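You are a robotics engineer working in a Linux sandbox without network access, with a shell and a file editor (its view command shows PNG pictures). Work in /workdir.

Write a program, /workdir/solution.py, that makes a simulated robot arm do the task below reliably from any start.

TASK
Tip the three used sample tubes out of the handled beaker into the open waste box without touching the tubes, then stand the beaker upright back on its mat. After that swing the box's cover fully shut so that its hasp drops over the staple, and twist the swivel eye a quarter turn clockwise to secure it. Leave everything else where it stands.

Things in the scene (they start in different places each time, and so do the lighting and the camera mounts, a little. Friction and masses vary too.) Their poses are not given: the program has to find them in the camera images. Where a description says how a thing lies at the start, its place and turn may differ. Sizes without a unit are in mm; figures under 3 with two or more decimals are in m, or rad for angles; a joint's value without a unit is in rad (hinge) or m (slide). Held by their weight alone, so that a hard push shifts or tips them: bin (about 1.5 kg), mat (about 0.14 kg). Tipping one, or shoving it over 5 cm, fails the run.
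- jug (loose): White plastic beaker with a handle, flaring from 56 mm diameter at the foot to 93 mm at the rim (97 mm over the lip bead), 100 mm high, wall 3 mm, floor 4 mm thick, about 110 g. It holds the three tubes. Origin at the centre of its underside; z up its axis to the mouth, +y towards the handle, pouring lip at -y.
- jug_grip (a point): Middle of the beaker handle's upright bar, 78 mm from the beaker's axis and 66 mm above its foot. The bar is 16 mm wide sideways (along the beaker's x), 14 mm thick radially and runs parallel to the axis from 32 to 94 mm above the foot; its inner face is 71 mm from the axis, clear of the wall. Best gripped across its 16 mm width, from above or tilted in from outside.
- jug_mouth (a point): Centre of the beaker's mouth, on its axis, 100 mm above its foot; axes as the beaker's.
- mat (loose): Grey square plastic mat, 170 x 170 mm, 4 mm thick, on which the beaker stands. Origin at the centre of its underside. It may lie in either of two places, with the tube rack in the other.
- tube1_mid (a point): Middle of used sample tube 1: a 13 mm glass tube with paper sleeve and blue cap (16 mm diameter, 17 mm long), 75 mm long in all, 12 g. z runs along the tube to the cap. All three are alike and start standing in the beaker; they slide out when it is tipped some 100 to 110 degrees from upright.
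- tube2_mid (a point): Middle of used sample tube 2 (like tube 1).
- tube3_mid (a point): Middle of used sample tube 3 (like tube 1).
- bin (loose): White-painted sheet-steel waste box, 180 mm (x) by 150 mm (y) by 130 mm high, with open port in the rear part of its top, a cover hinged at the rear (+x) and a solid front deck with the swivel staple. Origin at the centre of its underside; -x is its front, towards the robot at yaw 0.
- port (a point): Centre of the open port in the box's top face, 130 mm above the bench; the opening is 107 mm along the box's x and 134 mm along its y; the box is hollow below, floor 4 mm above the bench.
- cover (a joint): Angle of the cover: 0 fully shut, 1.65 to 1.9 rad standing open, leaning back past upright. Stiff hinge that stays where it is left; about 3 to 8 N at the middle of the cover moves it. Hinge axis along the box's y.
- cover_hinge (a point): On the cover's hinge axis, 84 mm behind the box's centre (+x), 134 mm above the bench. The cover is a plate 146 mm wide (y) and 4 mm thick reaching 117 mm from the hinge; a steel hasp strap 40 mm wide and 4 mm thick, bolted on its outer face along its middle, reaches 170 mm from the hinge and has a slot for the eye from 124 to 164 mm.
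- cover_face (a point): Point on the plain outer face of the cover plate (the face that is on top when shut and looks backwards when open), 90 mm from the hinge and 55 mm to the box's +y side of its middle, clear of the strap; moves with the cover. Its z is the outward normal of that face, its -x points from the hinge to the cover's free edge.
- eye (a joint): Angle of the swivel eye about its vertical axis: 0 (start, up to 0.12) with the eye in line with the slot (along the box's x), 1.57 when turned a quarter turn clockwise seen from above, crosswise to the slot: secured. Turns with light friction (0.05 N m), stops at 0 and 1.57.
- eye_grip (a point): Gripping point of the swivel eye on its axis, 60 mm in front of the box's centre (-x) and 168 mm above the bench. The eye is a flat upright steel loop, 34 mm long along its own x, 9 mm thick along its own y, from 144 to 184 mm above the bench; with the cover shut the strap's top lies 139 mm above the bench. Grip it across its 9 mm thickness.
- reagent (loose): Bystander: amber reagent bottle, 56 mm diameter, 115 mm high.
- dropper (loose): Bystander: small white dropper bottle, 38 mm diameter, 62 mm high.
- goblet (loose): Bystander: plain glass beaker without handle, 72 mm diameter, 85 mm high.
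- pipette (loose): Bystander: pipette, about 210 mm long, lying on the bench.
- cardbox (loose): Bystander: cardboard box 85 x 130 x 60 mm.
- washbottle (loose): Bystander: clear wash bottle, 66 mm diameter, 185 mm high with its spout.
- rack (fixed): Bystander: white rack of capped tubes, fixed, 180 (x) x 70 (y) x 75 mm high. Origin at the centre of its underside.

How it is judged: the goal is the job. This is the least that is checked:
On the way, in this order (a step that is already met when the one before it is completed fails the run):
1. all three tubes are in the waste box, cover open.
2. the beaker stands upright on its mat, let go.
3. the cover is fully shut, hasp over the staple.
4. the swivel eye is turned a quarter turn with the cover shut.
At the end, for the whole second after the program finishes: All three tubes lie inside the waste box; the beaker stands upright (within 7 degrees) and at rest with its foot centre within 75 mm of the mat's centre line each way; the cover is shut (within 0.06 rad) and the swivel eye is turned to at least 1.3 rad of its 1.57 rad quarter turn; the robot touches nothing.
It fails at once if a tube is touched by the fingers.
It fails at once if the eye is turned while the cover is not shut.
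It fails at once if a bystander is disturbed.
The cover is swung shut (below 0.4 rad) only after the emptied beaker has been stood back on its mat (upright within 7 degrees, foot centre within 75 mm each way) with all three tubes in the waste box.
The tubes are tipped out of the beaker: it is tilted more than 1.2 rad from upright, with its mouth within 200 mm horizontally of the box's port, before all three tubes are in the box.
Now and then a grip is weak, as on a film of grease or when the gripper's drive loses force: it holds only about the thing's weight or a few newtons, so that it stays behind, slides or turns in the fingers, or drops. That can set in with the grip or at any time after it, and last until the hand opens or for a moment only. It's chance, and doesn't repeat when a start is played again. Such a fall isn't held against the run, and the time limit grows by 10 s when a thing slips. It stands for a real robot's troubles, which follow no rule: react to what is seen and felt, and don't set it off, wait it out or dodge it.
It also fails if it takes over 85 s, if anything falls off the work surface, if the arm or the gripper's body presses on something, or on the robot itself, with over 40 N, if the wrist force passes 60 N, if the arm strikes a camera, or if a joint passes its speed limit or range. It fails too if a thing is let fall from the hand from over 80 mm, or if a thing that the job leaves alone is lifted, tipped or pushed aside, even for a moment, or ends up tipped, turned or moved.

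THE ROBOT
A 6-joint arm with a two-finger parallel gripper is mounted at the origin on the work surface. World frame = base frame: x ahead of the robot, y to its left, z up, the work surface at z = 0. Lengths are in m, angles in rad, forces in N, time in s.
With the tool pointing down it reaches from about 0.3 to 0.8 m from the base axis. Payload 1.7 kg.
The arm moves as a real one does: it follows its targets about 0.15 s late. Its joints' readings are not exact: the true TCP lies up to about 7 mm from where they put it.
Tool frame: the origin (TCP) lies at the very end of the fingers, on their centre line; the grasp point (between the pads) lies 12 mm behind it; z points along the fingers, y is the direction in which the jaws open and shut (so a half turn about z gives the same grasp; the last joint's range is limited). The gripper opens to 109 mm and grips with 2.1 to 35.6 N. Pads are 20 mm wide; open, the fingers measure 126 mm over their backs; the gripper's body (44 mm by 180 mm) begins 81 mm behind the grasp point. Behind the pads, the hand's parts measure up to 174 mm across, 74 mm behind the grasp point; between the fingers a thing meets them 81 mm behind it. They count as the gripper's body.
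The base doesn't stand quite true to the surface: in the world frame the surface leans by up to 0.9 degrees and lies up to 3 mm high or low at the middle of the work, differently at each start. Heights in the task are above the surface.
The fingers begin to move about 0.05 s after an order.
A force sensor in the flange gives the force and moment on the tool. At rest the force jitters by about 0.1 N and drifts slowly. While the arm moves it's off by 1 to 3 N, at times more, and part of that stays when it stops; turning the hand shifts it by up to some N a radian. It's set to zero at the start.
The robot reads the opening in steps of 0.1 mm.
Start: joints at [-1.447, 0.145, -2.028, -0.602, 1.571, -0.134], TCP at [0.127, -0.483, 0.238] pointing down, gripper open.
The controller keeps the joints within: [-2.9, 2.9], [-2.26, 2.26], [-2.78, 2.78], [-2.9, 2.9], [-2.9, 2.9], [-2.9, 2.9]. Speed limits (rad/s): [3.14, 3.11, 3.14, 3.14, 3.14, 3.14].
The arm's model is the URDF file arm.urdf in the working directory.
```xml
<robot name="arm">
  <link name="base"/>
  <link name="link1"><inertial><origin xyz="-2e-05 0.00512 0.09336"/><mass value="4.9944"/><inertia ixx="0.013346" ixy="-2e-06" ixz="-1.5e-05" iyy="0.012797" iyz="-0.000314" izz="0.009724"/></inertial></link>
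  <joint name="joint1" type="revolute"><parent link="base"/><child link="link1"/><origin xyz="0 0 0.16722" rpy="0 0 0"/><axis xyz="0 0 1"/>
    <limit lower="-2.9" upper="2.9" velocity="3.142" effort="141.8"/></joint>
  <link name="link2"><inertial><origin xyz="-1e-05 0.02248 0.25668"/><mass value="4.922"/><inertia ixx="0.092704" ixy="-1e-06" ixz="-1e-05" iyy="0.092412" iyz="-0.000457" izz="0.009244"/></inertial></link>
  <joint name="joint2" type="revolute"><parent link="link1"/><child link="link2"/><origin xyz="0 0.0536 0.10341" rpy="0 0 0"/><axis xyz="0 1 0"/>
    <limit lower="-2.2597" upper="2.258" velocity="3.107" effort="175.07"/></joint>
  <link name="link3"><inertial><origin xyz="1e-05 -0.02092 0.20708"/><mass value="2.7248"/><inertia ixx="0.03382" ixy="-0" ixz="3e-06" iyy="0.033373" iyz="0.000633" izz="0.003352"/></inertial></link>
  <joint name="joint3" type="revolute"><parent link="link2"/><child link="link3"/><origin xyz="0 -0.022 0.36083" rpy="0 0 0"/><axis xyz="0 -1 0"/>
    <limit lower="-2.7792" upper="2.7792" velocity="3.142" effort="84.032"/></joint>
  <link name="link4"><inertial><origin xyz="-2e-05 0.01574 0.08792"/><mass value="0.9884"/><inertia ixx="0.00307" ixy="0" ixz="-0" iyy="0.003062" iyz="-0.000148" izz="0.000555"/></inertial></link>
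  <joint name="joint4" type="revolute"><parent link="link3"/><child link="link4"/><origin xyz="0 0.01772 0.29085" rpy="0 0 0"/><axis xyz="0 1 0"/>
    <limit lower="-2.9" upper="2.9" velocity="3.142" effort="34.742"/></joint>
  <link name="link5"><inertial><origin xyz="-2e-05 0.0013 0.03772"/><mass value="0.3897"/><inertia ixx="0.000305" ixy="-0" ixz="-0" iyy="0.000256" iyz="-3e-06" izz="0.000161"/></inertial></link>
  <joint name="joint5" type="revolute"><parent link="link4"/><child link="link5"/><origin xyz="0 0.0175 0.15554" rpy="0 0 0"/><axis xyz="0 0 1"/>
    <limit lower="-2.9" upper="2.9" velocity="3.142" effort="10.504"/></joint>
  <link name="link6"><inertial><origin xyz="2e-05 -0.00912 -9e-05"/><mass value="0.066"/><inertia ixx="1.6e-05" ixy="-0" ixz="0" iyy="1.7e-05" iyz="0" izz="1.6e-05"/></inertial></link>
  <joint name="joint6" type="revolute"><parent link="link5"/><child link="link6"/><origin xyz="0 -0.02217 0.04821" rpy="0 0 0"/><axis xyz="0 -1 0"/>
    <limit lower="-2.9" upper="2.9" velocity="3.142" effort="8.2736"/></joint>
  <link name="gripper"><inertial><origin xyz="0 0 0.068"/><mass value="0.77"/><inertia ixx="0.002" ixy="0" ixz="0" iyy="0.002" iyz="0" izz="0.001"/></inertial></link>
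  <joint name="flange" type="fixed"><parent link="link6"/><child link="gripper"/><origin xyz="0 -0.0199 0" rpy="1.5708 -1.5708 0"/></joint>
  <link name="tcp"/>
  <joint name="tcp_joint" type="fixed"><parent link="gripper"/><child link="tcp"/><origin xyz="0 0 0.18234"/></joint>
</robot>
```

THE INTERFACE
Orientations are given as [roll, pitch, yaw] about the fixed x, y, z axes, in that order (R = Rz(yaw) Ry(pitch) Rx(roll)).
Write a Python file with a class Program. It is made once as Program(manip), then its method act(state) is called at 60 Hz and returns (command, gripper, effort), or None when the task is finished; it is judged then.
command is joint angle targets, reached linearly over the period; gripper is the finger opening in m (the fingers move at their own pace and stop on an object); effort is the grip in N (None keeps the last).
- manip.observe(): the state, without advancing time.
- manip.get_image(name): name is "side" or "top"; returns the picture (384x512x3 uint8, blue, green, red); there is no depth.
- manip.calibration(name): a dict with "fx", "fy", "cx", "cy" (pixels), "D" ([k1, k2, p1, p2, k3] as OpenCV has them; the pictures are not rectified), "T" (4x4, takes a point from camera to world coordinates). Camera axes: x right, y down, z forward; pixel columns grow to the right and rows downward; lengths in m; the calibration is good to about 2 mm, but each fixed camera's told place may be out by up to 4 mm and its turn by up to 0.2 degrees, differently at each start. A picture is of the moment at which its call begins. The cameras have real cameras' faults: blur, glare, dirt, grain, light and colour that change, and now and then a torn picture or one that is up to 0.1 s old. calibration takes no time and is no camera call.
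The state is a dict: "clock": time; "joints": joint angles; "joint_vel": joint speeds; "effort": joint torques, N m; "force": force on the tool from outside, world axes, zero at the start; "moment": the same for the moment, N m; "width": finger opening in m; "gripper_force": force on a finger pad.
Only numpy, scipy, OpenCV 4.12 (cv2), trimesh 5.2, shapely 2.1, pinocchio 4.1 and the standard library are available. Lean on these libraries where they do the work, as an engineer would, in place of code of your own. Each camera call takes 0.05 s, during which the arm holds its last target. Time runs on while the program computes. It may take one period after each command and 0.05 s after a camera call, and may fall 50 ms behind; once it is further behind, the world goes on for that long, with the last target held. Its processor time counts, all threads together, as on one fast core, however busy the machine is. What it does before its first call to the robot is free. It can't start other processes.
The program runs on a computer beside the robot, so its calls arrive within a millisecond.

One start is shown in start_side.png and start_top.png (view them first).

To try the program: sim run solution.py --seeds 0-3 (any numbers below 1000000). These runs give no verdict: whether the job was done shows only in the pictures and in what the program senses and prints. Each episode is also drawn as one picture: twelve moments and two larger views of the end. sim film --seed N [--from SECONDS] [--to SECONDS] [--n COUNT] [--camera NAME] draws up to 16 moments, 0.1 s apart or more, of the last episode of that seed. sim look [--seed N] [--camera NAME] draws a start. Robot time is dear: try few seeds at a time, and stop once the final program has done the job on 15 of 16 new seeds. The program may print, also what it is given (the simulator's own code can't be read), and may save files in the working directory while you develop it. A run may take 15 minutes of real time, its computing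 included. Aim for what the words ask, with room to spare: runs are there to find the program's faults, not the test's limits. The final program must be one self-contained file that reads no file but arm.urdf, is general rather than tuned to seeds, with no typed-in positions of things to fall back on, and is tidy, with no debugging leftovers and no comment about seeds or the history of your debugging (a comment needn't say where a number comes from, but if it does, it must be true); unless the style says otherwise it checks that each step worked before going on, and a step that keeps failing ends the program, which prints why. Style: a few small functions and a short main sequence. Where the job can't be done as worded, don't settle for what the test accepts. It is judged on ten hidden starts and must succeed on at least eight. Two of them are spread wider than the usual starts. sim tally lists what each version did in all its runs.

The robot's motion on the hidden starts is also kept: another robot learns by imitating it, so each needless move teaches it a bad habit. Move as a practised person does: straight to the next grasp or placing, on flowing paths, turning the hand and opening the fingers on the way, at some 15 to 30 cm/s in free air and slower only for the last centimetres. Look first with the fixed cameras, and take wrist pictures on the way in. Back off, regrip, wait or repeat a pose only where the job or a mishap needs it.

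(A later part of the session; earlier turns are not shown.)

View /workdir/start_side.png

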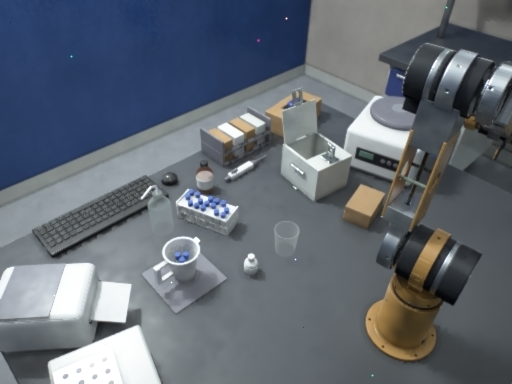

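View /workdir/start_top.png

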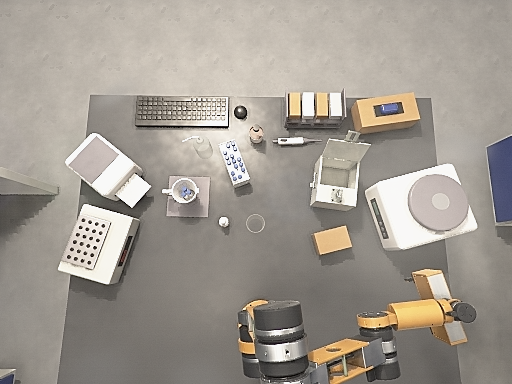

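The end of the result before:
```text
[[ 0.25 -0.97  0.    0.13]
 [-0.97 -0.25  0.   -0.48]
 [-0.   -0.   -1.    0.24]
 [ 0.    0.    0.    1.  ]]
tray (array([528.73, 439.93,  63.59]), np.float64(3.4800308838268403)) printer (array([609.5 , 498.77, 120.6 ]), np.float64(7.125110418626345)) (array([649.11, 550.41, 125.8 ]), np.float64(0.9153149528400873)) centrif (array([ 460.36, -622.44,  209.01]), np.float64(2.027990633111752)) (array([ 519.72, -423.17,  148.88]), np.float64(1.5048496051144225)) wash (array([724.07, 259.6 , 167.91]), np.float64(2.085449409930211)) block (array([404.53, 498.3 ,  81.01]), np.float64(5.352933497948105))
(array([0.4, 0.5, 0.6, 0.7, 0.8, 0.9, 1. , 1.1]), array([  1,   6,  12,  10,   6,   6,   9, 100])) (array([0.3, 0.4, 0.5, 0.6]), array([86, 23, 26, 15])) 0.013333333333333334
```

```bash
cd /workdir; cp dev/vis.py dev/v1.py; cat >> dev/v1.py <<'E'

import pinocchio as pin
ARM = pin.buildModelFromUrdf("arm.urdf"); DATA, TCP = ARM.createData(), ARM.getFrameId("tcp")
DOWN = pose(turn=np.pi * X)
def fk(q):
    pin.framesForwardKinematics(ARM, DATA, q)
    return DATA.oMf[TCP].homogeneous
def ik(T, q):
    goal = pin.SE3(T)
    for _ in range(30):
        J = pin.computeFrameJacobian(ARM, DATA, q, TCP)
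        error = pin.log6(DATA.oMf[TCP].actInv(goal)).vector
        if error @ error < 1e-9:
            return q
        q = q + np.clip(J.T @ np.linalg.solve(J @ J.T + 1e-4 * np.eye(6), error), -0.3, 0.3)
def strain(q, wrist=0):
    if q is None or q[2] > -0.3 or abs(q).max() > 2.82: return np.inf
    fk(q)
    if DATA.oMi[4].translation[2] < 0.17 or DATA.oMi[6].translation[2] < wrist: return np.inf
    return 0.1 / -q[2] + 0.02 / (2.9 - abs(q).max())
def handle_grip(lean, flip):
    return pose((0, 0.077, 0.072), -lean * X) @ DOWN @ pose(0.012 * Z, flip * np.pi / 2 * Z)
def pour_path(box, heading, roll):
    stages = [(0.13, 0.20, 0.6), (0.05, 0.185, 1.1), (0.03, 0.165, 1.4), (0.03, 0.152, 1.7), (0.03, 0.15, 1.9), (0.03, 0.15, 2.08)]
    return [box @ pose(0.014 * X, heading * Z) @ pose((0, y, z), tilt * X) @ pose((0, 0.0485, -0.1), roll * Z) for y, z, tilt in stages]
def plan(jug, box):
    options = []
    for lean in np.arange(.3, 1, .1):
        G = handle_grip(lean, 1)
        base = sum(strain(ik(pose(h * Z) @ jug @ G, np.array([.5, .8, -1.5, -.6, 1.1, -1.3]))) for h in (0, .07)) / 2
        if base == np.inf: continue
        for heading, roll in itertools.product((-.3, -.15, 0, .15), (0, .25, .5, .75)):
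            path = pour_path(box, heading, roll)
            q = ik(path[-1] @ handle_grip(lean, -1), np.array([-.8, .5, -1.3, .8, 2.4, .4]))
            options.append((base + strain(q, .27) + abs(lean - .6) + .2 * roll + .3 * abs(heading), lean, heading, roll))
    print(min(options))
    _, lean, heading, roll = min(options)
    return handle_grip(lean, -1), pour_path(box, heading, roll)

class Program:
    def __init__(self, manip):
        self.manip = manip; self.job = self.run(); self.log=[]; self.shots={}
    def act(self, state):
        self.state = state
        c = next(self.job, None)
        self.log.append((state,c))
        if c is None:
            import pickle; pickle.dump((self.log,self.shots,self.info,{n:self.manip.calibration(n) for n in ('side','top')}),open('data/run_%.6f.pkl'%self.manip.calibration('top')['T'][0,3],'wb'))
        return c
    def snap(self,name):
        self.shots[name]=(self.state,{n:self.manip.get_image(n) for n in ('side','top')}); print(name,round(self.state['clock'],2),self.state['width'],self.state['force'].round(1),self.state['moment'].round(3))
    def hold(self, seconds):
        for _ in range(round(60 * seconds)):
            yield self.q, self.opening, self.effort
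    def move(self, *legs, until=lambda: False, blend=0.5, spin=1.2):
        qs, times, A = [self.q], [0], fk(self.q)
        for B, speed in legs:
            shift, turn = B[:3, 3] - A[:3, 3], pin.log3(A[:3, :3].T @ B[:3, :3])
            n = 1 + int(np.linalg.norm(shift) / 0.02 + np.linalg.norm(turn) / 0.12)
            pace = max(np.linalg.norm(shift) / speed, np.linalg.norm(turn) / spin) / n
            for s in np.arange(1, n + 1) / n:
                qs.append(ik(pose(s * shift) @ A @ pose(turn=s * turn), qs[-1]))
                times.append(times[-1] + max(pace, abs(qs[-1] - qs[-2]).max() / 1.6))
            A = B
        window = np.hanning(round(60 * blend))
        ticks = np.arange(-blend, times[-1] + blend, 1 / 60)
        for self.q in np.transpose([np.convolve(np.interp(ticks, times, j), window / window.sum(), "valid") for j in np.transpose(qs)]):
            yield self.q, self.opening, self.effort
            if until():
                self.q = np.array(self.state["joints"]); return True
    def run(self):
        self.q, self.opening, self.effort = np.array(self.state['joints']), 0.06, 35
        V = [View(self.manip, n, 2) for n in ('side', 'top')]
        _, R, P = find_jug(V)[0]; jug = pose(fuse(V, P)) @ R; Pj=P
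        _, R, P = find_box(V)[0]; box = pose(fuse(V, P)) @ R
        c = cover_angle(V, [pose(p) @ R for p in P])[0]
        G, pour = plan(jug, box)
        self.info=dict(jug=jug,box=box,G=G,Pj=Pj,Pb=P,c=c)
        grasp = jug @ G; up = lambda T, h: pose(h * Z) @ T
        mid = pin.SE3.Interpolate(pin.SE3(fk(self.q)), pin.SE3(grasp), .4).homogeneous
        mid[:3, 3] = apply(box, np.array([-.12, 0, .26]))
        yield from self.move((mid, .28), (up(grasp, .11), .28), (up(grasp, .03), .2), (grasp, .08))
        yield from self.hold(.2); self.snap('at')
        self.opening = 0
        yield from self.hold(.8); self.snap('grip')
        yield from self.move((up(grasp, .1), .2)); yield from self.hold(.3); self.snap('lift')
        yield from self.move(*[(T @ G, v) for T, v in zip(pour, (.25, .2, .12, .1, .07, .07))])
        yield from self.hold(.6); self.snap('pour')
        yield from self.move(*[(T @ G, .25) for T in pour[::-1]], (up(grasp, .1), .25), (up(grasp, .02), .2), (grasp, .04))
        yield from self.hold(.2); self.snap('down')
        self.opening = .07
        yield from self.hold(.4)
        tip = lambda x, z: box @ pose((x, 0, z)) @ DOWN
        back = .084 - .117 * np.cos(c) + .03
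        yield from self.move((up(grasp, .08), .2), (tip(back, .33)@pose(-.05*Y), .28), (tip(back, .325), .2), (tip(back, .232), .15))
        yield from self.hold(.2); self.snap('behind')
        arc = [(tip(.094 - .097 * np.cos(a), .135 + .097 * np.sin(a)), .1 if a > .1 else .02) for a in np.linspace(1.57, -.12, 14)]
        f0 = self.state['force']
        yield from self.move(*arc, until=lambda: (self.state['force'] - f0)[2] > 11)
        self.snap('shut')
        yield from self.move((tip(-.015, .157), .1), (tip(-.06, .157), .1)); yield from self.hold(.2); self.snap('eye')
        self.opening, self.effort = 0, 10
        yield from self.hold(1); self.snap('eyegrip')
        yield from self.move((tip(-.06, .157) @ pose(turn=1.57 * Z), .1)); yield from self.hold(.3); self.snap('turned')
        self.opening = .05
        yield from self.hold(.4)
        yield from self.move((up(fk(self.q), .08), .2)); yield from self.hold(.2); self.snap('end')
E
python3 - <<'E'
import sys; sys.path.insert(0,'dev')
from v1 import *
q=np.array([-1.447, 0.145, -2.028, -0.602, 1.571, -0.134])
print(ik(pose((.5,-.2,.2))@DOWN,np.array([-.4,.3,-1.8,-.6,1.57,0])), ik(pose((.5,.2,.004))@handle_grip(.6,-1),np.array([.5, .8, -1.5, -.6, 1.1, 1.8])), ik(pose((.5,.2,.004))@handle_grip(.6,1),np.array([.5, .8, -1.5, -.6, 1.1, -1.3])))
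E
sim run dev/v1.py --seeds 0
```

```text
None None None
seed 0: stopped at 0.20 s: the program stopped with an error, or used up its computing time (0.2 s)
  peaks (forces smoothed over 0.04 s; joint_speed as a share of its limit): {'wrist_N': 0.01, 'joint_speed': 0.0}
  printed:
    Traceback (most recent call last):
      File "/workdir/dev/v1.py", line 197, in act
        c = next(self.job, None)
      File "/workdir/dev/v1.py", line 229, in run
        G, pour = plan(jug, box)
                  ~~~~^^^^^^^^^^
      File "/workdir/dev/v1.py", line 188, in plan
        print(min(options))
              ~~~^^^^^^^^^
    ValueError: min() iterable argument is empty
1 run
```

```bash
cd /workdir; sed -i 's/        error = pin.log6(DATA.oMf\[TCP\].actInv(goal)).vector/        error = pin.log6(pin.SE3(fk(q)).actInv(goal)).vector/' dev/v1.py
python3 - <<'E'
import sys; sys.path.insert(0,'dev')
from v1 import *
print(ik(pose((.5,-.2,.2))@DOWN,np.array([-.4,.3,-1.8,-.6,1.57,0])))
for f in (1,-1): print(f,[ik(pose((.5,.2,.004))@handle_grip(.6,f),np.array([.5, .8, -1.5, -.6, 1.1, j])) for j in (1.8,-1.3)])
E
```

```text
[-0.50490462  0.3104228  -1.97137362 -0.71100262  1.57080126 -0.50490844]
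1 [array([ 0.56613301,  0.74955088, -1.64427936, -0.47133578,  1.07406688,
        2.22698609]), array([ 0.56613314,  0.74955816, -1.64426684, -0.4713289 ,  1.0740749 ,
       -4.0561986 ])]
-1 [array([ 0.56613202,  0.74956873, -1.64425841, -0.47134399,  1.07406804,
       -0.91461166]), array([ 0.56613371,  0.74955545, -1.64427594, -0.47134205,  1.07406723,
       -0.91460849])]
```

```bash
cd /workdir; python3 - <<'E'
s=open('dev/v1.py').read()
a=s.index('def plan(');b=s.index('class Program')
s=s[:a]+'''def plan(jug, box):
    options = []
    for lean in np.arange(.3, 1, .1):
        G = handle_grip(lean, -1)
        picks = [ik(pose(h * Z) @ jug @ G, np.array([.5, .8, -1.5, -.6, 1.1, -1.3])) for h in (0, .1)]
        if any(p is None for p in picks): continue
        for heading, roll in itertools.product((-.3, -.15, 0, .15), (0, .25, .5, .75)):
            path = pour_path(box, heading, roll)
            q = ik(path[-1] @ G, np.array([-.8, .5, -1.3, .8, 2.4, -2.7]))
            if q is None: continue
            for flip in (-1,1):
                d=np.eye(6)[5]*(flip+1)*np.pi/2
                options.append((sum(strain(p+d) for p in picks)/2 + strain(q+d, .27) + abs(lean - .6) + .2 * roll + .3 * abs(heading), lean, heading, roll, flip))
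    print(min(options))
    _, lean, heading, roll, flip = min(options)
    return handle_grip(lean, flip), pour_path(box, heading, roll)

'''+s[b:]
open('dev/v1.py','w').write(s)
E
sim run dev/v1.py --seeds 0; ls data pics
```

```text
seed 0: ran (35.58 s, 0.8 s of it while the program computed)
  peaks (forces smoothed over 0.04 s; joint_speed as a share of its limit): {'wrist_N': 18.37, 'joint_speed': 0.51}
  printed:
    (np.float64(0.4833449829373786), np.float64(0.7000000000000002), -0.15, 0.25, 1)
    at 5.99 0.060059999999999995 [-1.2 -0.6 -3.1] [ 0.316  0.325 -0.041]
    grip 6.89 0.015989999999999997 [-0.9 -0.7 -2.4] [0.326 0.278 0.037]
    lift 8.32 0.015989999999999997 [-1.4 -1.6 -4.9] [ 0.585  0.525 -0.038]
    pour 13.68 0.015729999999999997 [ 0.4 -4.6  4.7] [-0.695  0.316 -0.125]
    down 19.16 0.015729999999999997 [-1.1 -1.3 -4.1] [ 0.513  0.48  -0.04 ]
    behind 24.34 0.06993999999999999 [-5.5 -2.4  0.5] [-0.074  0.184  0.039]
    shut 27.59 0.07007 [-9.4  1.4 11.6] [0.943 0.877 0.198]
    eye 29.16 0.06993999999999999 [-5.  -2.4  0.1] [-0.089  0.18   0.04 ]
    eyegrip 30.26 0.009099999999999999 [-5.3 -0.6 -0.2] [ 0.14   0.158 -0.007]
    turned 32.49 0.008969999999999999 [-0.8  0.4  2.9] [0.105 0.699 0.064]
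    end 34.11 0.05005 [ 2.1 -0.8 -0.1] [-0.038 -0.071 -0.003]
seed 0 drawn, picture: /workdir/pics/film_22_0.png
1 run
data:
run_0.228476.pkl
s0.pkl
s1.pkl
s10.pkl
s11.pkl
s12.pkl
s13.pkl
s14.pkl
s15.pkl
s16.pkl
s17.pkl
s18.pkl
s19.pkl
s2.pkl
s3.pkl
s4.pkl
s5.pkl
s6.pkl
s7.pkl
s8.pkl
s9.pkl

pics:
film_22_0.png
fit.png
look_1.png
m_side.png
m_top.png
z.png
```

View /workdir/pics/film_22_0.png

```bash
cd /workdir; python3 -c "import matplotlib" ; cat > dev/sh.py <<'E'
import sys,pickle; sys.path.insert(0,'dev')
from v1 import *
log,shots,info,cal=pickle.load(open(sys.argv[1],'rb'))
ims=[]
for k in ('at','lift','pour','behind','shut','eye','turned','end'):
    st,I=shots[k]; T=fk(st['joints'])
    for n,r in (('side',65),('top',55)):
        c=cal[n]; W=np.linalg.inv(c['T']); w=st['width']/2
        pts=apply(T,np.array([[0,0,0],[.01,w,0],[-.01,w,0],[.01,-w,0],[-.01,-w,0]]+[[x,y,-.093] for x in(-.022,.022) for y in (-.09,.09)]))
        p=cv2.projectPoints(pts,cv2.Rodrigues(W[:3,:3])[0],W[:3,3],np.array([[c['fx'],0,c['cx']],[0,c['fy'],c['cy']],[0,0,1]]),c['D'])[0][:,0]
        kk=225/r; A=np.array([[kk,0,225-kk*p[0,0]],[0,kk,225-kk*p[0,1]]]); im=cv2.warpAffine(I[n],A,(450,450),flags=cv2.INTER_CUBIC)
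        for a in p[1:]: cv2.circle(im,tuple((a*kk+A[:,2]).astype(int)),2,(0,0,255),-1)
        ims.append(cv2.putText(im,k,(5,20),0,.7,(0,0,255),2))
cv2.imwrite('pics/z.png',np.vstack([np.hstack(ims[i:i+4]) for i in range(0,16,4)]))
for st,c in log:
    if 24<st['clock']<33 and round(st['clock']*60)%6==0: print('%.2f'%st['clock'],(apply(np.linalg.inv(info['box']),fk(st['joints'])[:3,3])*1000).round(1),st['force'].round(1),st['moment'].round(3),round(st['width'],4),round(st['gripper_force'],1))
E
python3 dev/sh.py data/run_0.228476.pkl
```

View /workdir/pics/z.png

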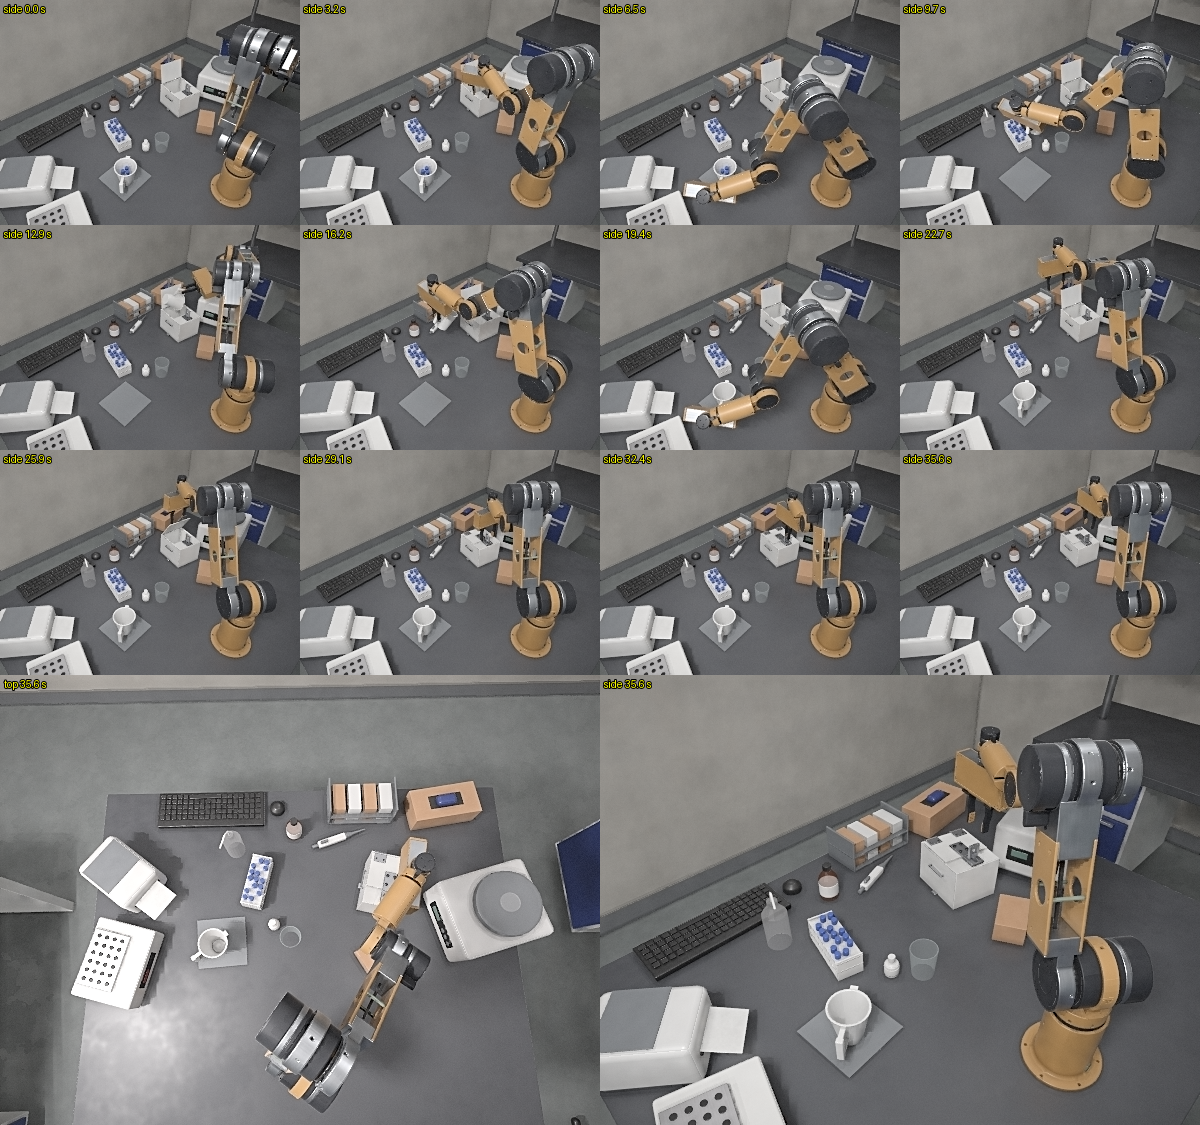

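```text
24.01 [133.5   1.4 242.9] [-6.1 -1.9 -0.1] [-0.087  0.199  0.041] 0.0699 0.0
24.09 [133.5   1.5 236.7] [-5.7 -1.9 -0.5] [-0.076  0.179  0.026] 0.0699 0.0
24.11 [133.5   1.4 235.9] [-5.3 -1.3 -0. ] [-0.064  0.19   0.031] 0.0699 0.0
24.19 [133.6   0.9 233.7] [-5.6 -2.   0.2] [-0.078  0.186  0.033] 0.0699 0.0
24.21 [133.7   0.8 233.6] [-5.5 -2.   0.2] [-0.059  0.179  0.035] 0.0699 0.0
24.29 [133.9   0.3 233.3] [-5.3 -2.1  0.2] [-0.076  0.193  0.046] 0.0699 0.0
24.31 [133.9   0.3 233.3] [-5.5 -2.2  0.3] [-0.073  0.19   0.043] 0.0699 0.0
24.49 [133.8   0.  232.7] [-5.5 -2.1  0.4] [-0.08   0.197  0.041] 0.0699 0.0
24.51 [133.8   0.  232.7] [-5.7 -2.3  0.6] [-0.068  0.196  0.043] 0.0699 0.0
24.59 [133.7   0.  232.4] [-5.4 -1.8  0.9] [-0.057  0.196  0.047] 0.0699 0.0
24.61 [133.7  -0.  232.3] [-5.3 -1.7  0.6] [-0.06   0.192  0.043] 0.0699 0.0
24.69 [133.6  -0.  232. ] [-5.8 -1.7  0.6] [-0.055  0.191  0.05 ] 0.0699 0.0
24.71 [133.5  -0.  231.8] [-5.9 -2.   0.6] [-0.069  0.19   0.039] 0.0699 0.0
24.79 [132.   0. 229.] [-6.  -2.4  0.4] [-0.059  0.17   0.037] 0.0699 0.0
24.81 [1.314e+02 1.000e-01 2.283e+02] [-6.  -1.7  0.2] [-0.078  0.165  0.034] 0.0699 0.0
24.89 [1.271e+02 2.000e-01 2.262e+02] [-5.2 -1.8 -0.7] [-0.08   0.173  0.029] 0.0699 0.0
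24.91 [1.260e+02 1.000e-01 2.262e+02] [-5.6 -1.6 -0.3] [-0.079  0.171  0.037] 0.0699 0.0
24.99 [119.7   0.  227.2] [-5.5 -2.9 -0.3] [-0.078  0.156  0.032] 0.0699 0.0
25.01 [118.3   0.  227.5] [-5.6 -2.9 -0.1] [-0.096  0.171  0.023] 0.0699 0.0
25.09 [110.6  -0.  228.4] [-1.4 -2.6 -0.9] [-0.281 -0.456  0.178] 0.0699 1.7
25.11 [ 1.091e+02 -1.000e-01  2.287e+02] [-2.7 -3.1 -1.3] [-0.289 -0.333  0.166] 0.0699 1.5
25.19 [ 1.013e+02 -2.000e-01  2.295e+02] [-2.5 -3.9  0.6] [-0.372 -0.325  0.161] 0.0701 1.5
25.21 [ 9.970e+01 -2.000e-01  2.296e+02] [-2.2 -3.9  1.7] [-0.359 -0.311  0.164] 0.0701 1.5
25.29 [ 91.8  -0.3 230. ] [-2.3 -3.1  2.9] [-0.302 -0.309  0.108] 0.0701 1.5
25.31 [ 90.2  -0.3 230.1] [-2.6 -3.   3.4] [-0.293 -0.301  0.115] 0.0701 1.5
25.39 [ 82.2  -0.4 229.8] [-2.5 -3.   3.4] [-0.26  -0.391  0.059] 0.0699 1.6
25.41 [ 80.6  -0.4 229.6] [-2.5 -2.   3.2] [-0.243 -0.365  0.054] 0.0699 1.6
25.49 [ 72.5  -0.4 228.1] [-2.1 -2.2  3.8] [-0.182 -0.286  0.034] 0.0699 1.5
25.51 [ 70.9  -0.4 227.7] [-2.6 -3.4  3.6] [-0.173 -0.266  0.029] 0.0699 1.5
25.59 [ 62.9  -0.3 225.2] [-2.5 -3.   3.3] [-0.127 -0.212  0.02 ] 0.0699 1.4
25.61 [ 61.3  -0.3 224.6] [-2.9 -3.   3.1] [-0.117 -0.186  0.003] 0.0699 1.4
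25.69 [ 53.6  -0.3 221.3] [-4.9 -2.5  4.1] [-0.085 -0.117  0.002] 0.0699 1.4
25.71 [ 52.1  -0.3 220.6] [-4.7 -2.3  3.9] [-0.065 -0.1    0.003] 0.0699 1.4
25.79 [ 44.8  -0.3 216.5] [-4.5 -2.2  3.3] [-0.037 -0.039  0.004] 0.0699 1.3
25.81 [ 43.4  -0.3 215.6] [-4.6 -2.5  3.6] [-0.034 -0.019  0.012] 0.0699 1.3
25.89 [ 36.5  -0.3 210.8] [-4.8 -1.8  3.5] [-0.003  0.046  0.011] 0.0699 1.2
25.91 [ 35.2  -0.3 209.8] [-4.6 -2.   3.8] [0.006 0.049 0.016] 0.0699 1.2
25.99 [ 28.8  -0.3 204.2] [-5.9 -2.2  4. ] [0.035 0.129 0.027] 0.0699 1.1
26.01 [ 27.6  -0.3 203.1] [-5.7 -2.3  4. ] [0.048 0.12  0.029] 0.0699 1.1
26.09 [ 21.8  -0.2 196.9] [-5.6 -2.7  3.6] [0.039 0.182 0.034] 0.0699 1.1
26.11 [ 20.7  -0.2 195.6] [-4.9 -2.7  3.9] [0.055 0.193 0.031] 0.0699 1.1
26.19 [ 15.5  -0.2 189. ] [-6.7 -2.2  2.2] [0.057 0.249 0.045] 0.0699 1.0
26.21 [ 14.5  -0.2 187.6] [-6.1 -2.5  2. ] [0.041 0.265 0.048] 0.0699 0.9
26.29 [ 10.2  -0.2 181.8] [-5.7 -1.5  1.7] [0.063 0.208 0.045] 0.0699 0.8
26.31 [  9.5  -0.2 180.8] [-5.2 -1.9  1.4] [0.06  0.156 0.03 ] 0.0699 0.8
26.39 [  6.3  -0.2 175.4] [-5.6 -2.4  3.2] [0.146 0.293 0.054] 0.0701 0.9
26.41 [  5.7  -0.2 174.1] [-5.9 -2.   2.7] [0.133 0.335 0.062] 0.0701 0.9
26.49 [  2.8  -0.3 166.6] [-6.3 -1.4  3.2] [0.089 0.373 0.072] 0.0699 0.9
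26.51 [  2.3  -0.2 165.1] [-6.3 -1.3  2.6] [0.081 0.375 0.081] 0.0699 0.8
26.59 [ 1.000e-01 -2.000e-01  1.577e+02] [-7.3 -2.   2.5] [0.034 0.404 0.075] 0.0699 0.8
26.61 [ -0.2  -0.2 156.3] [-6.9 -1.7  2.5] [0.023 0.414 0.086] 0.0699 0.7
26.69 [ -1.6  -0.  150.5] [-6.8 -1.5  1.4] [-0.027  0.383  0.071] 0.0699 0.6
26.71 [ -1.7  -0.  149.6] [-6.8 -2.   1.1] [-0.018  0.396  0.08 ] 0.0699 0.6
26.79 [ -2.2   0.  146.3] [-6.9 -2.   1.1] [-0.004  0.363  0.076] 0.0699 0.5
26.81 [ -2.2   0.  145.8] [-6.7 -2.2  1.2] [-0.002  0.357  0.071] 0.0699 0.5
26.89 [ -2.2   0.  144. ] [-6.6 -1.6  1.3] [0.022 0.365 0.068] 0.0699 0.5
26.91 [ -2.2   0.  143.7] [-6.7 -1.6  1.2] [0.013 0.381 0.069] 0.0699 0.5
26.99 [-2.300e+00  1.000e-01  1.421e+02] [-7.  -1.9  1.3] [0.001 0.368 0.077] 0.0699 0.5
27.01 [-2.300e+00  1.000e-01  1.417e+02] [-6.7 -2.2  1.7] [0.001 0.388 0.08 ] 0.0699 0.5
27.09 [-2.5e+00  1.0e-01  1.4e+02] [-6.  -2.1  1.1] [-0.044  0.375  0.076] 0.0699 0.5
27.11 [-2.500e+00  1.000e-01  1.396e+02] [-5.9 -1.8  1.1] [-0.051  0.373  0.081] 0.0699 0.5
27.19 [ -2.6   0.2 137.8] [-6.9 -2.2  1.8] [-0.07   0.381  0.077] 0.0699 0.5
27.21 [ -2.7   0.2 137.5] [-6.9 -2.1  1.3] [-0.054  0.384  0.075] 0.0699 0.5
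27.29 [-2.800e+00  1.000e-01  1.357e+02] [-5.9 -1.1  0.8] [0.126 0.318 0.075] 0.0699 0.5
27.31 [-2.800e+00  1.000e-01  1.353e+02] [-5.9 -1.2  0.6] [0.13  0.314 0.075] 0.0699 0.5
27.39 [-2.800e+00  1.000e-01  1.336e+02] [-6.4 -1.2  0.8] [0.1   0.352 0.069] 0.0701 0.5
27.41 [-2.800e+00  1.000e-01  1.333e+02] [-6.3 -1.6  1.5] [0.09  0.345 0.081] 0.0699 0.5
27.49 [ -2.7   0.  131.6] [-6.3 -1.   1.8] [0.08  0.354 0.07 ] 0.0699 0.5
27.51 [ -2.7   0.  131.3] [-5.9 -0.9  1.9] [0.092 0.355 0.072] 0.0699 0.5
27.59 [ -1.6  -0.3 131.1] [-9.4  1.4 11.6] [0.943 0.877 0.198] 0.0701 5.5
27.71 [ -0.3  -0.8 131. ] [-11.2   1.8  18. ] [1.349 1.092 0.248] 0.0701 8.8
27.79 [-1.000e-01 -9.000e-01  1.311e+02] [-10.4   1.6  17.1] [1.303 1.008 0.23 ] 0.0701 8.6
27.81 [-1.000e-01 -9.000e-01  1.311e+02] [-10.3   1.6  17.3] [1.298 1.009 0.227] 0.0701 8.6
27.89 [-1.000e-01 -9.000e-01  1.311e+02] [-10.5   1.4  17.2] [1.298 1.004 0.244] 0.0701 8.6
27.91 [-1.000e-01 -9.000e-01  1.311e+02] [-10.5   1.2  17.1] [1.273 1.021 0.233] 0.0701 8.6
27.99 [ -0.2  -0.9 131.2] [-6.6  0.1  5.9] [0.572 0.288 0.074] 0.0701 3.0
28.01 [ -0.2  -0.9 131.3] [-5.3 -0.6  2.7] [0.361 0.063 0.021] 0.0701 1.3
28.09 [ -2.3  -0.6 131.5] [-4.9 -1.9 -0.7] [-0.071  0.19   0.029] 0.0699 0.0
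28.11 [ -3.   -0.4 131.7] [-5.5 -2.1 -0.8] [-0.08   0.196  0.037] 0.0699 0.0
28.19 [ -6.4  -0.2 136. ] [-5.7 -2.3 -0.8] [-0.074  0.183  0.025] 0.0699 0.0
28.21 [ -6.9  -0.2 137.4] [-6.  -1.2 -0.7] [-0.071  0.194  0.04 ] 0.0699 0.0
28.29 [-10.2  -0.3 145.5] [-5.8 -1.6 -0.1] [-0.072  0.177  0.038] 0.0699 0.0
28.31 [-10.9  -0.4 147. ] [-5.7 -1.8 -0.2] [-0.086  0.184  0.032] 0.0699 0.0
28.39 [-15.8  -0.4 153.5] [-5.  -2.   0.1] [-0.076  0.166  0.027] 0.0699 0.0
28.41 [-17.   -0.4 154.4] [-5.6 -2.6  0.5] [-0.071  0.179  0.037] 0.0699 0.0
28.49 [-2.460e+01 -1.000e-01  1.564e+02] [-5.2 -2.7 -0.2] [-0.082  0.162  0.03 ] 0.0699 0.0
28.51 [-2.650e+01  1.000e-01  1.563e+02] [-5.8 -3.   0.3] [-0.082  0.162  0.035] 0.0699 0.0
28.59 [-35.8   0.7 155.3] [-5.5 -2.1 -1. ] [-0.057  0.185  0.032] 0.0699 0.0
28.61 [-37.5   0.7 155.3] [-5.1 -2.2 -0.8] [-0.057  0.173  0.036] 0.0699 0.0
28.69 [-45.5   0.7 155.3] [-5.3 -1.8  0. ] [-0.061  0.182  0.036] 0.0699 0.0
28.71 [-47.    0.7 155.4] [-5.3 -1.5  0. ] [-0.065  0.192  0.031] 0.0699 0.0
28.79 [-53.5   0.6 155.8] [-5.9 -2.1  0.1] [-0.059  0.214  0.03 ] 0.0699 0.0
28.81 [-54.5   0.5 155.9] [-5.8 -2.   0.1] [-0.059  0.205  0.044] 0.0699 0.0
28.89 [-58.1   0.3 156.6] [-5.7 -2.2  0.2] [-0.083  0.21   0.035] 0.0699 0.0
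28.91 [-58.5   0.2 156.6] [-5.8 -2.   0.1] [-0.063  0.202  0.038] 0.0699 0.0
28.99 [-5.970e+01  1.000e-01  1.568e+02] [-5.2 -2.2  0.2] [-0.081  0.196  0.032] 0.0699 0.0
29.01 [-5.980e+01  1.000e-01  1.568e+02] [-5.2 -2.   0.2] [-0.066  0.195  0.032] 0.0699 0.0
29.09 [-60.1   0.2 156.6] [-5.4 -2.2 -0.1] [-0.076  0.186  0.031] 0.0699 0.0
29.11 [-60.1   0.2 156.6] [-5.5 -2.3  0.2] [-0.081  0.194  0.032] 0.0699 0.0
29.29 [-6.010e+01  1.000e-01  1.567e+02] [-5.3 -2.5 -0.1] [-0.082  0.198  0.033] 0.0699 0.0
29.31 [-6.010e+01  1.000e-01  1.567e+02] [-5.4 -2.1  0.1] [-0.093  0.192  0.037] 0.0699 0.0
29.39 [-6.010e+01  1.000e-01  1.567e+02] [-5.4 -2.1 -0.4] [-0.091  0.186  0.035] 0.0625 0.0
29.41 [-6.010e+01  1.000e-01  1.567e+02] [-5.4 -2.4  0.2] [-0.078  0.194  0.039] 0.0603 0.0
29.49 [-6.010e+01  1.000e-01  1.567e+02] [-5.4 -2.   0. ] [-0.09   0.187  0.032] 0.0478 0.0
29.51 [-6.010e+01  1.000e-01  1.567e+02] [-5.5 -2.  -0.1] [-0.074  0.188  0.027] 0.0454 0.0
29.59 [-6.010e+01  1.000e-01  1.567e+02] [-5.5 -2.2 -0. ] [-0.072  0.185  0.04 ] 0.0324 0.0
29.61 [-6.010e+01  1.000e-01  1.567e+02] [-5.2 -2.1 -0.2] [-0.086  0.186  0.034] 0.0298 0.0
29.69 [-6.000e+01  1.000e-01  1.569e+02] [-5.3 -2.2 -0.3] [-0.083  0.189  0.023] 0.0166 0.0
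29.71 [-6.000e+01  1.000e-01  1.569e+02] [-5.2 -2.1 -0.2] [-0.077  0.185  0.032] 0.014 0.0
29.79 [-60.1  -0.2 157. ] [-5.2 -0.9 -0.6] [ 0.095  0.128 -0.015] 0.0091 10.0
29.81 [-60.2  -0.2 157. ] [-5.4 -0.6  0.2] [ 0.163  0.19  -0.01 ] 0.0091 10.0
29.89 [-60.2  -0.2 157. ] [-5.2 -0.9 -0.2] [ 0.153  0.153 -0.012] 0.0091 10.0
29.91 [-60.2  -0.2 157. ] [-5.2 -0.8 -0.4] [ 0.145  0.15  -0.014] 0.0091 10.0
29.99 [-60.2  -0.2 157. ] [-5.3 -0.8 -0.3] [ 0.143  0.163 -0.013] 0.0091 10.0
30.01 [-60.1  -0.2 157.1] [-5.2 -0.9 -0.1] [ 0.157  0.153 -0.012] 0.0091 10.0
30.09 [-60.2  -0.2 157. ] [-5.2 -1.  -0.3] [ 0.138  0.156 -0.009] 0.0091 10.0
30.11 [-60.2  -0.2 157. ] [-5.2 -1.1 -0.4] [ 0.149  0.157 -0.008] 0.0091 10.0
30.19 [-60.2  -0.2 157. ] [-5.3 -0.9 -0.1] [ 0.147  0.165 -0.012] 0.0091 10.0
30.21 [-60.2  -0.2 157.1] [-5.3 -1.  -0.3] [ 0.132  0.155 -0.015] 0.0091 10.0
30.39 [-60.1  -0.2 157.1] [-5.3 -1.1 -0.3] [ 0.136  0.153 -0.022] 0.0091 10.0
30.41 [-60.2  -0.2 157. ] [-5.3 -1.  -0.3] [ 0.139  0.157 -0.014] 0.0091 10.0
30.49 [-60.2  -0.2 157. ] [-5.2 -0.8  0. ] [ 0.14   0.154 -0.015] 0.0091 10.0
30.51 [-60.2  -0.2 157. ] [-5.4 -0.9 -0.4] [ 0.132  0.163 -0.014] 0.0091 10.0
30.59 [-60.2  -0.2 157. ] [-5.2 -0.7 -0.2] [ 0.141  0.163 -0.014] 0.0091 10.0
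30.61 [-60.2  -0.2 157. ] [-5.3 -1.  -0.2] [ 0.139  0.161 -0.006] 0.0091 10.0
30.69 [-6.02e+01 -1.00e-01  1.57e+02] [-7.3  0.4  1.1] [0.42  0.508 0.087] 0.009 10.0
30.71 [-6.02e+01 -1.00e-01  1.57e+02] [-7.3  0.1  1.1] [0.358 0.486 0.092] 0.009 10.0
30.79 [-60.2  -0.2 157.1] [-6.  -2.   0.1] [-0.167  0.285  0.092] 0.009 10.0
30.81 [-60.2  -0.3 157.1] [-5.6 -3.2 -0.6] [-0.309  0.232  0.095] 0.009 10.0
30.89 [-60.2  -0.4 157.1] [-5.4 -2.8 -0.6] [-0.26   0.186  0.096] 0.009 10.0
30.91 [-60.2  -0.4 157.1] [-5.  -3.3 -0.6] [-0.306  0.196  0.093] 0.009 10.0
30.99 [-60.3  -0.5 157. ] [-5.1 -2.1  0.2] [-0.258  0.295  0.083] 0.009 10.0
31.01 [-60.3  -0.5 157.1] [-5.2 -1.8 -0.6] [-0.265  0.337  0.078] 0.009 10.0
31.09 [-60.3  -0.6 157.1] [-5.1 -2.1  0. ] [-0.248  0.415  0.081] 0.009 10.0
31.11 [-60.3  -0.6 157. ] [-5.3 -2.1 -0.3] [-0.235  0.436  0.095] 0.009 10.0
31.19 [-60.3  -0.6 157.1] [-5.  -1.1  0.3] [-0.211  0.504  0.084] 0.009 10.0
31.21 [-60.3  -0.6 157.1] [-4.7 -1.2  0.5] [-0.223  0.503  0.084] 0.009 10.0
31.29 [-60.3  -0.6 157. ] [-5.   0.2 -0.3] [-0.196  0.569  0.075] 0.009 10.0
31.31 [-60.3  -0.6 157.1] [-3.9 -0.  -0.2] [-0.188  0.538  0.077] 0.009 10.0
31.39 [-60.3  -0.6 157.1] [-4.8 -0.4  1. ] [-0.162  0.593  0.08 ] 0.009 10.0
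31.41 [-60.3  -0.6 157.1] [-4.2 -0.7  1.3] [-0.162  0.605  0.09 ] 0.009 10.0
31.49 [-60.3  -0.6 157.1] [-4.6 -0.3  1.8] [-0.12   0.641  0.076] 0.009 10.0
31.51 [-60.3  -0.6 157.1] [-4.4  0.3  2. ] [-0.113  0.65   0.065] 0.009 10.0
31.59 [-60.3  -0.6 157.1] [-3.6 -0.1  1.5] [-0.091  0.665  0.08 ] 0.009 10.0
31.61 [-60.3  -0.6 157.1] [-3.4  0.1  1.9] [-0.072  0.675  0.07 ] 0.009 10.0
31.69 [-60.3  -0.6 157.1] [-3.3  1.1  1.6] [-0.029  0.664  0.07 ] 0.009 10.0
31.71 [-60.3  -0.6 157.1] [-3.4  0.6  1.6] [-0.027  0.675  0.068] 0.009 10.0
31.79 [-60.3  -0.6 157.1] [-1.8  0.9  1.9] [-0.001  0.665  0.076] 0.009 10.0
31.81 [-60.3  -0.6 157.1] [-2.   0.4  2.6] [0.006 0.697 0.075] 0.009 10.0
31.89 [-60.3  -0.6 157.1] [-1.9  0.4  2.2] [0.023 0.672 0.067] 0.009 10.0
31.91 [-60.3  -0.6 157.1] [-1.5  0.1  1.9] [0.043 0.673 0.077] 0.009 10.0
31.99 [-60.3  -0.6 157.1] [-1.1  0.4  2.6] [0.059 0.668 0.069] 0.009 10.0
32.01 [-60.3  -0.6 157.1] [-1.7  0.8  3.1] [0.071 0.673 0.074] 0.009 10.0
32.09 [-60.3  -0.6 157.1] [-1.   0.4  2.4] [0.085 0.701 0.064] 0.009 10.0
32.11 [-60.3  -0.6 157.1] [-1.   0.4  2.8] [0.079 0.685 0.073] 0.009 10.0
32.19 [-60.3  -0.6 157.1] [-0.9  0.1  3. ] [0.096 0.687 0.066] 0.009 10.0
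32.21 [-60.3  -0.6 157.1] [-0.8  0.   2.9] [0.096 0.696 0.061] 0.009 10.0
32.29 [-60.3  -0.6 157.1] [-0.7  0.1  2.8] [0.098 0.687 0.067] 0.009 10.0
32.31 [-60.3  -0.6 157.1] [-0.4 -0.1  2.6] [0.097 0.694 0.069] 0.009 10.0
32.39 [-60.3  -0.6 157.1] [-0.8  0.4  3.2] [0.107 0.696 0.073] 0.009 10.0
32.41 [-60.3  -0.6 157.1] [-0.9  0.6  3.2] [0.109 0.7   0.075] 0.009 10.0
32.49 [-60.3  -0.6 157.1] [-0.8  0.4  2.9] [0.105 0.699 0.064] 0.009 10.0
32.61 [-60.3  -0.6 157.1] [-0.8 -0.7  2.8] [-0.061  0.699  0.073] 0.009 10.0
32.69 [-6.010e+01 -1.000e-01  1.571e+02] [ 2.2 -0.7  0.3] [-0.022 -0.093  0.003] 0.0123 0.0
32.71 [-6.000e+01 -1.000e-01  1.571e+02] [ 2.4 -0.5  0.1] [-0.026 -0.085 -0.004] 0.0143 0.0
32.79 [-6.010e+01 -1.000e-01  1.571e+02] [ 2.1 -0.9  0.4] [-0.026 -0.074  0.008] 0.026 0.0
32.81 [-6.010e+01 -1.000e-01  1.571e+02] [ 2.4 -0.6  0.2] [-0.03  -0.078  0.008] 0.0286 0.0
32.89 [-6.010e+01 -1.000e-01  1.571e+02] [ 2.2 -0.8  0.5] [-0.035 -0.077  0.001] 0.0415 0.0
32.91 [-6.010e+01 -1.000e-01  1.571e+02] [ 2.2 -0.7  0.2] [-0.035 -0.07   0.005] 0.0439 0.0
32.99 [-6.010e+01 -1.000e-01  1.571e+02] [ 2.3 -0.8  0.2] [-0.03  -0.078  0.007] 0.049 0.0
Traceback (most recent call last):
  File "<string>", line 1, in <module>
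    import matplotlib
ModuleNotFoundError: No module named 'matplotlib'
```

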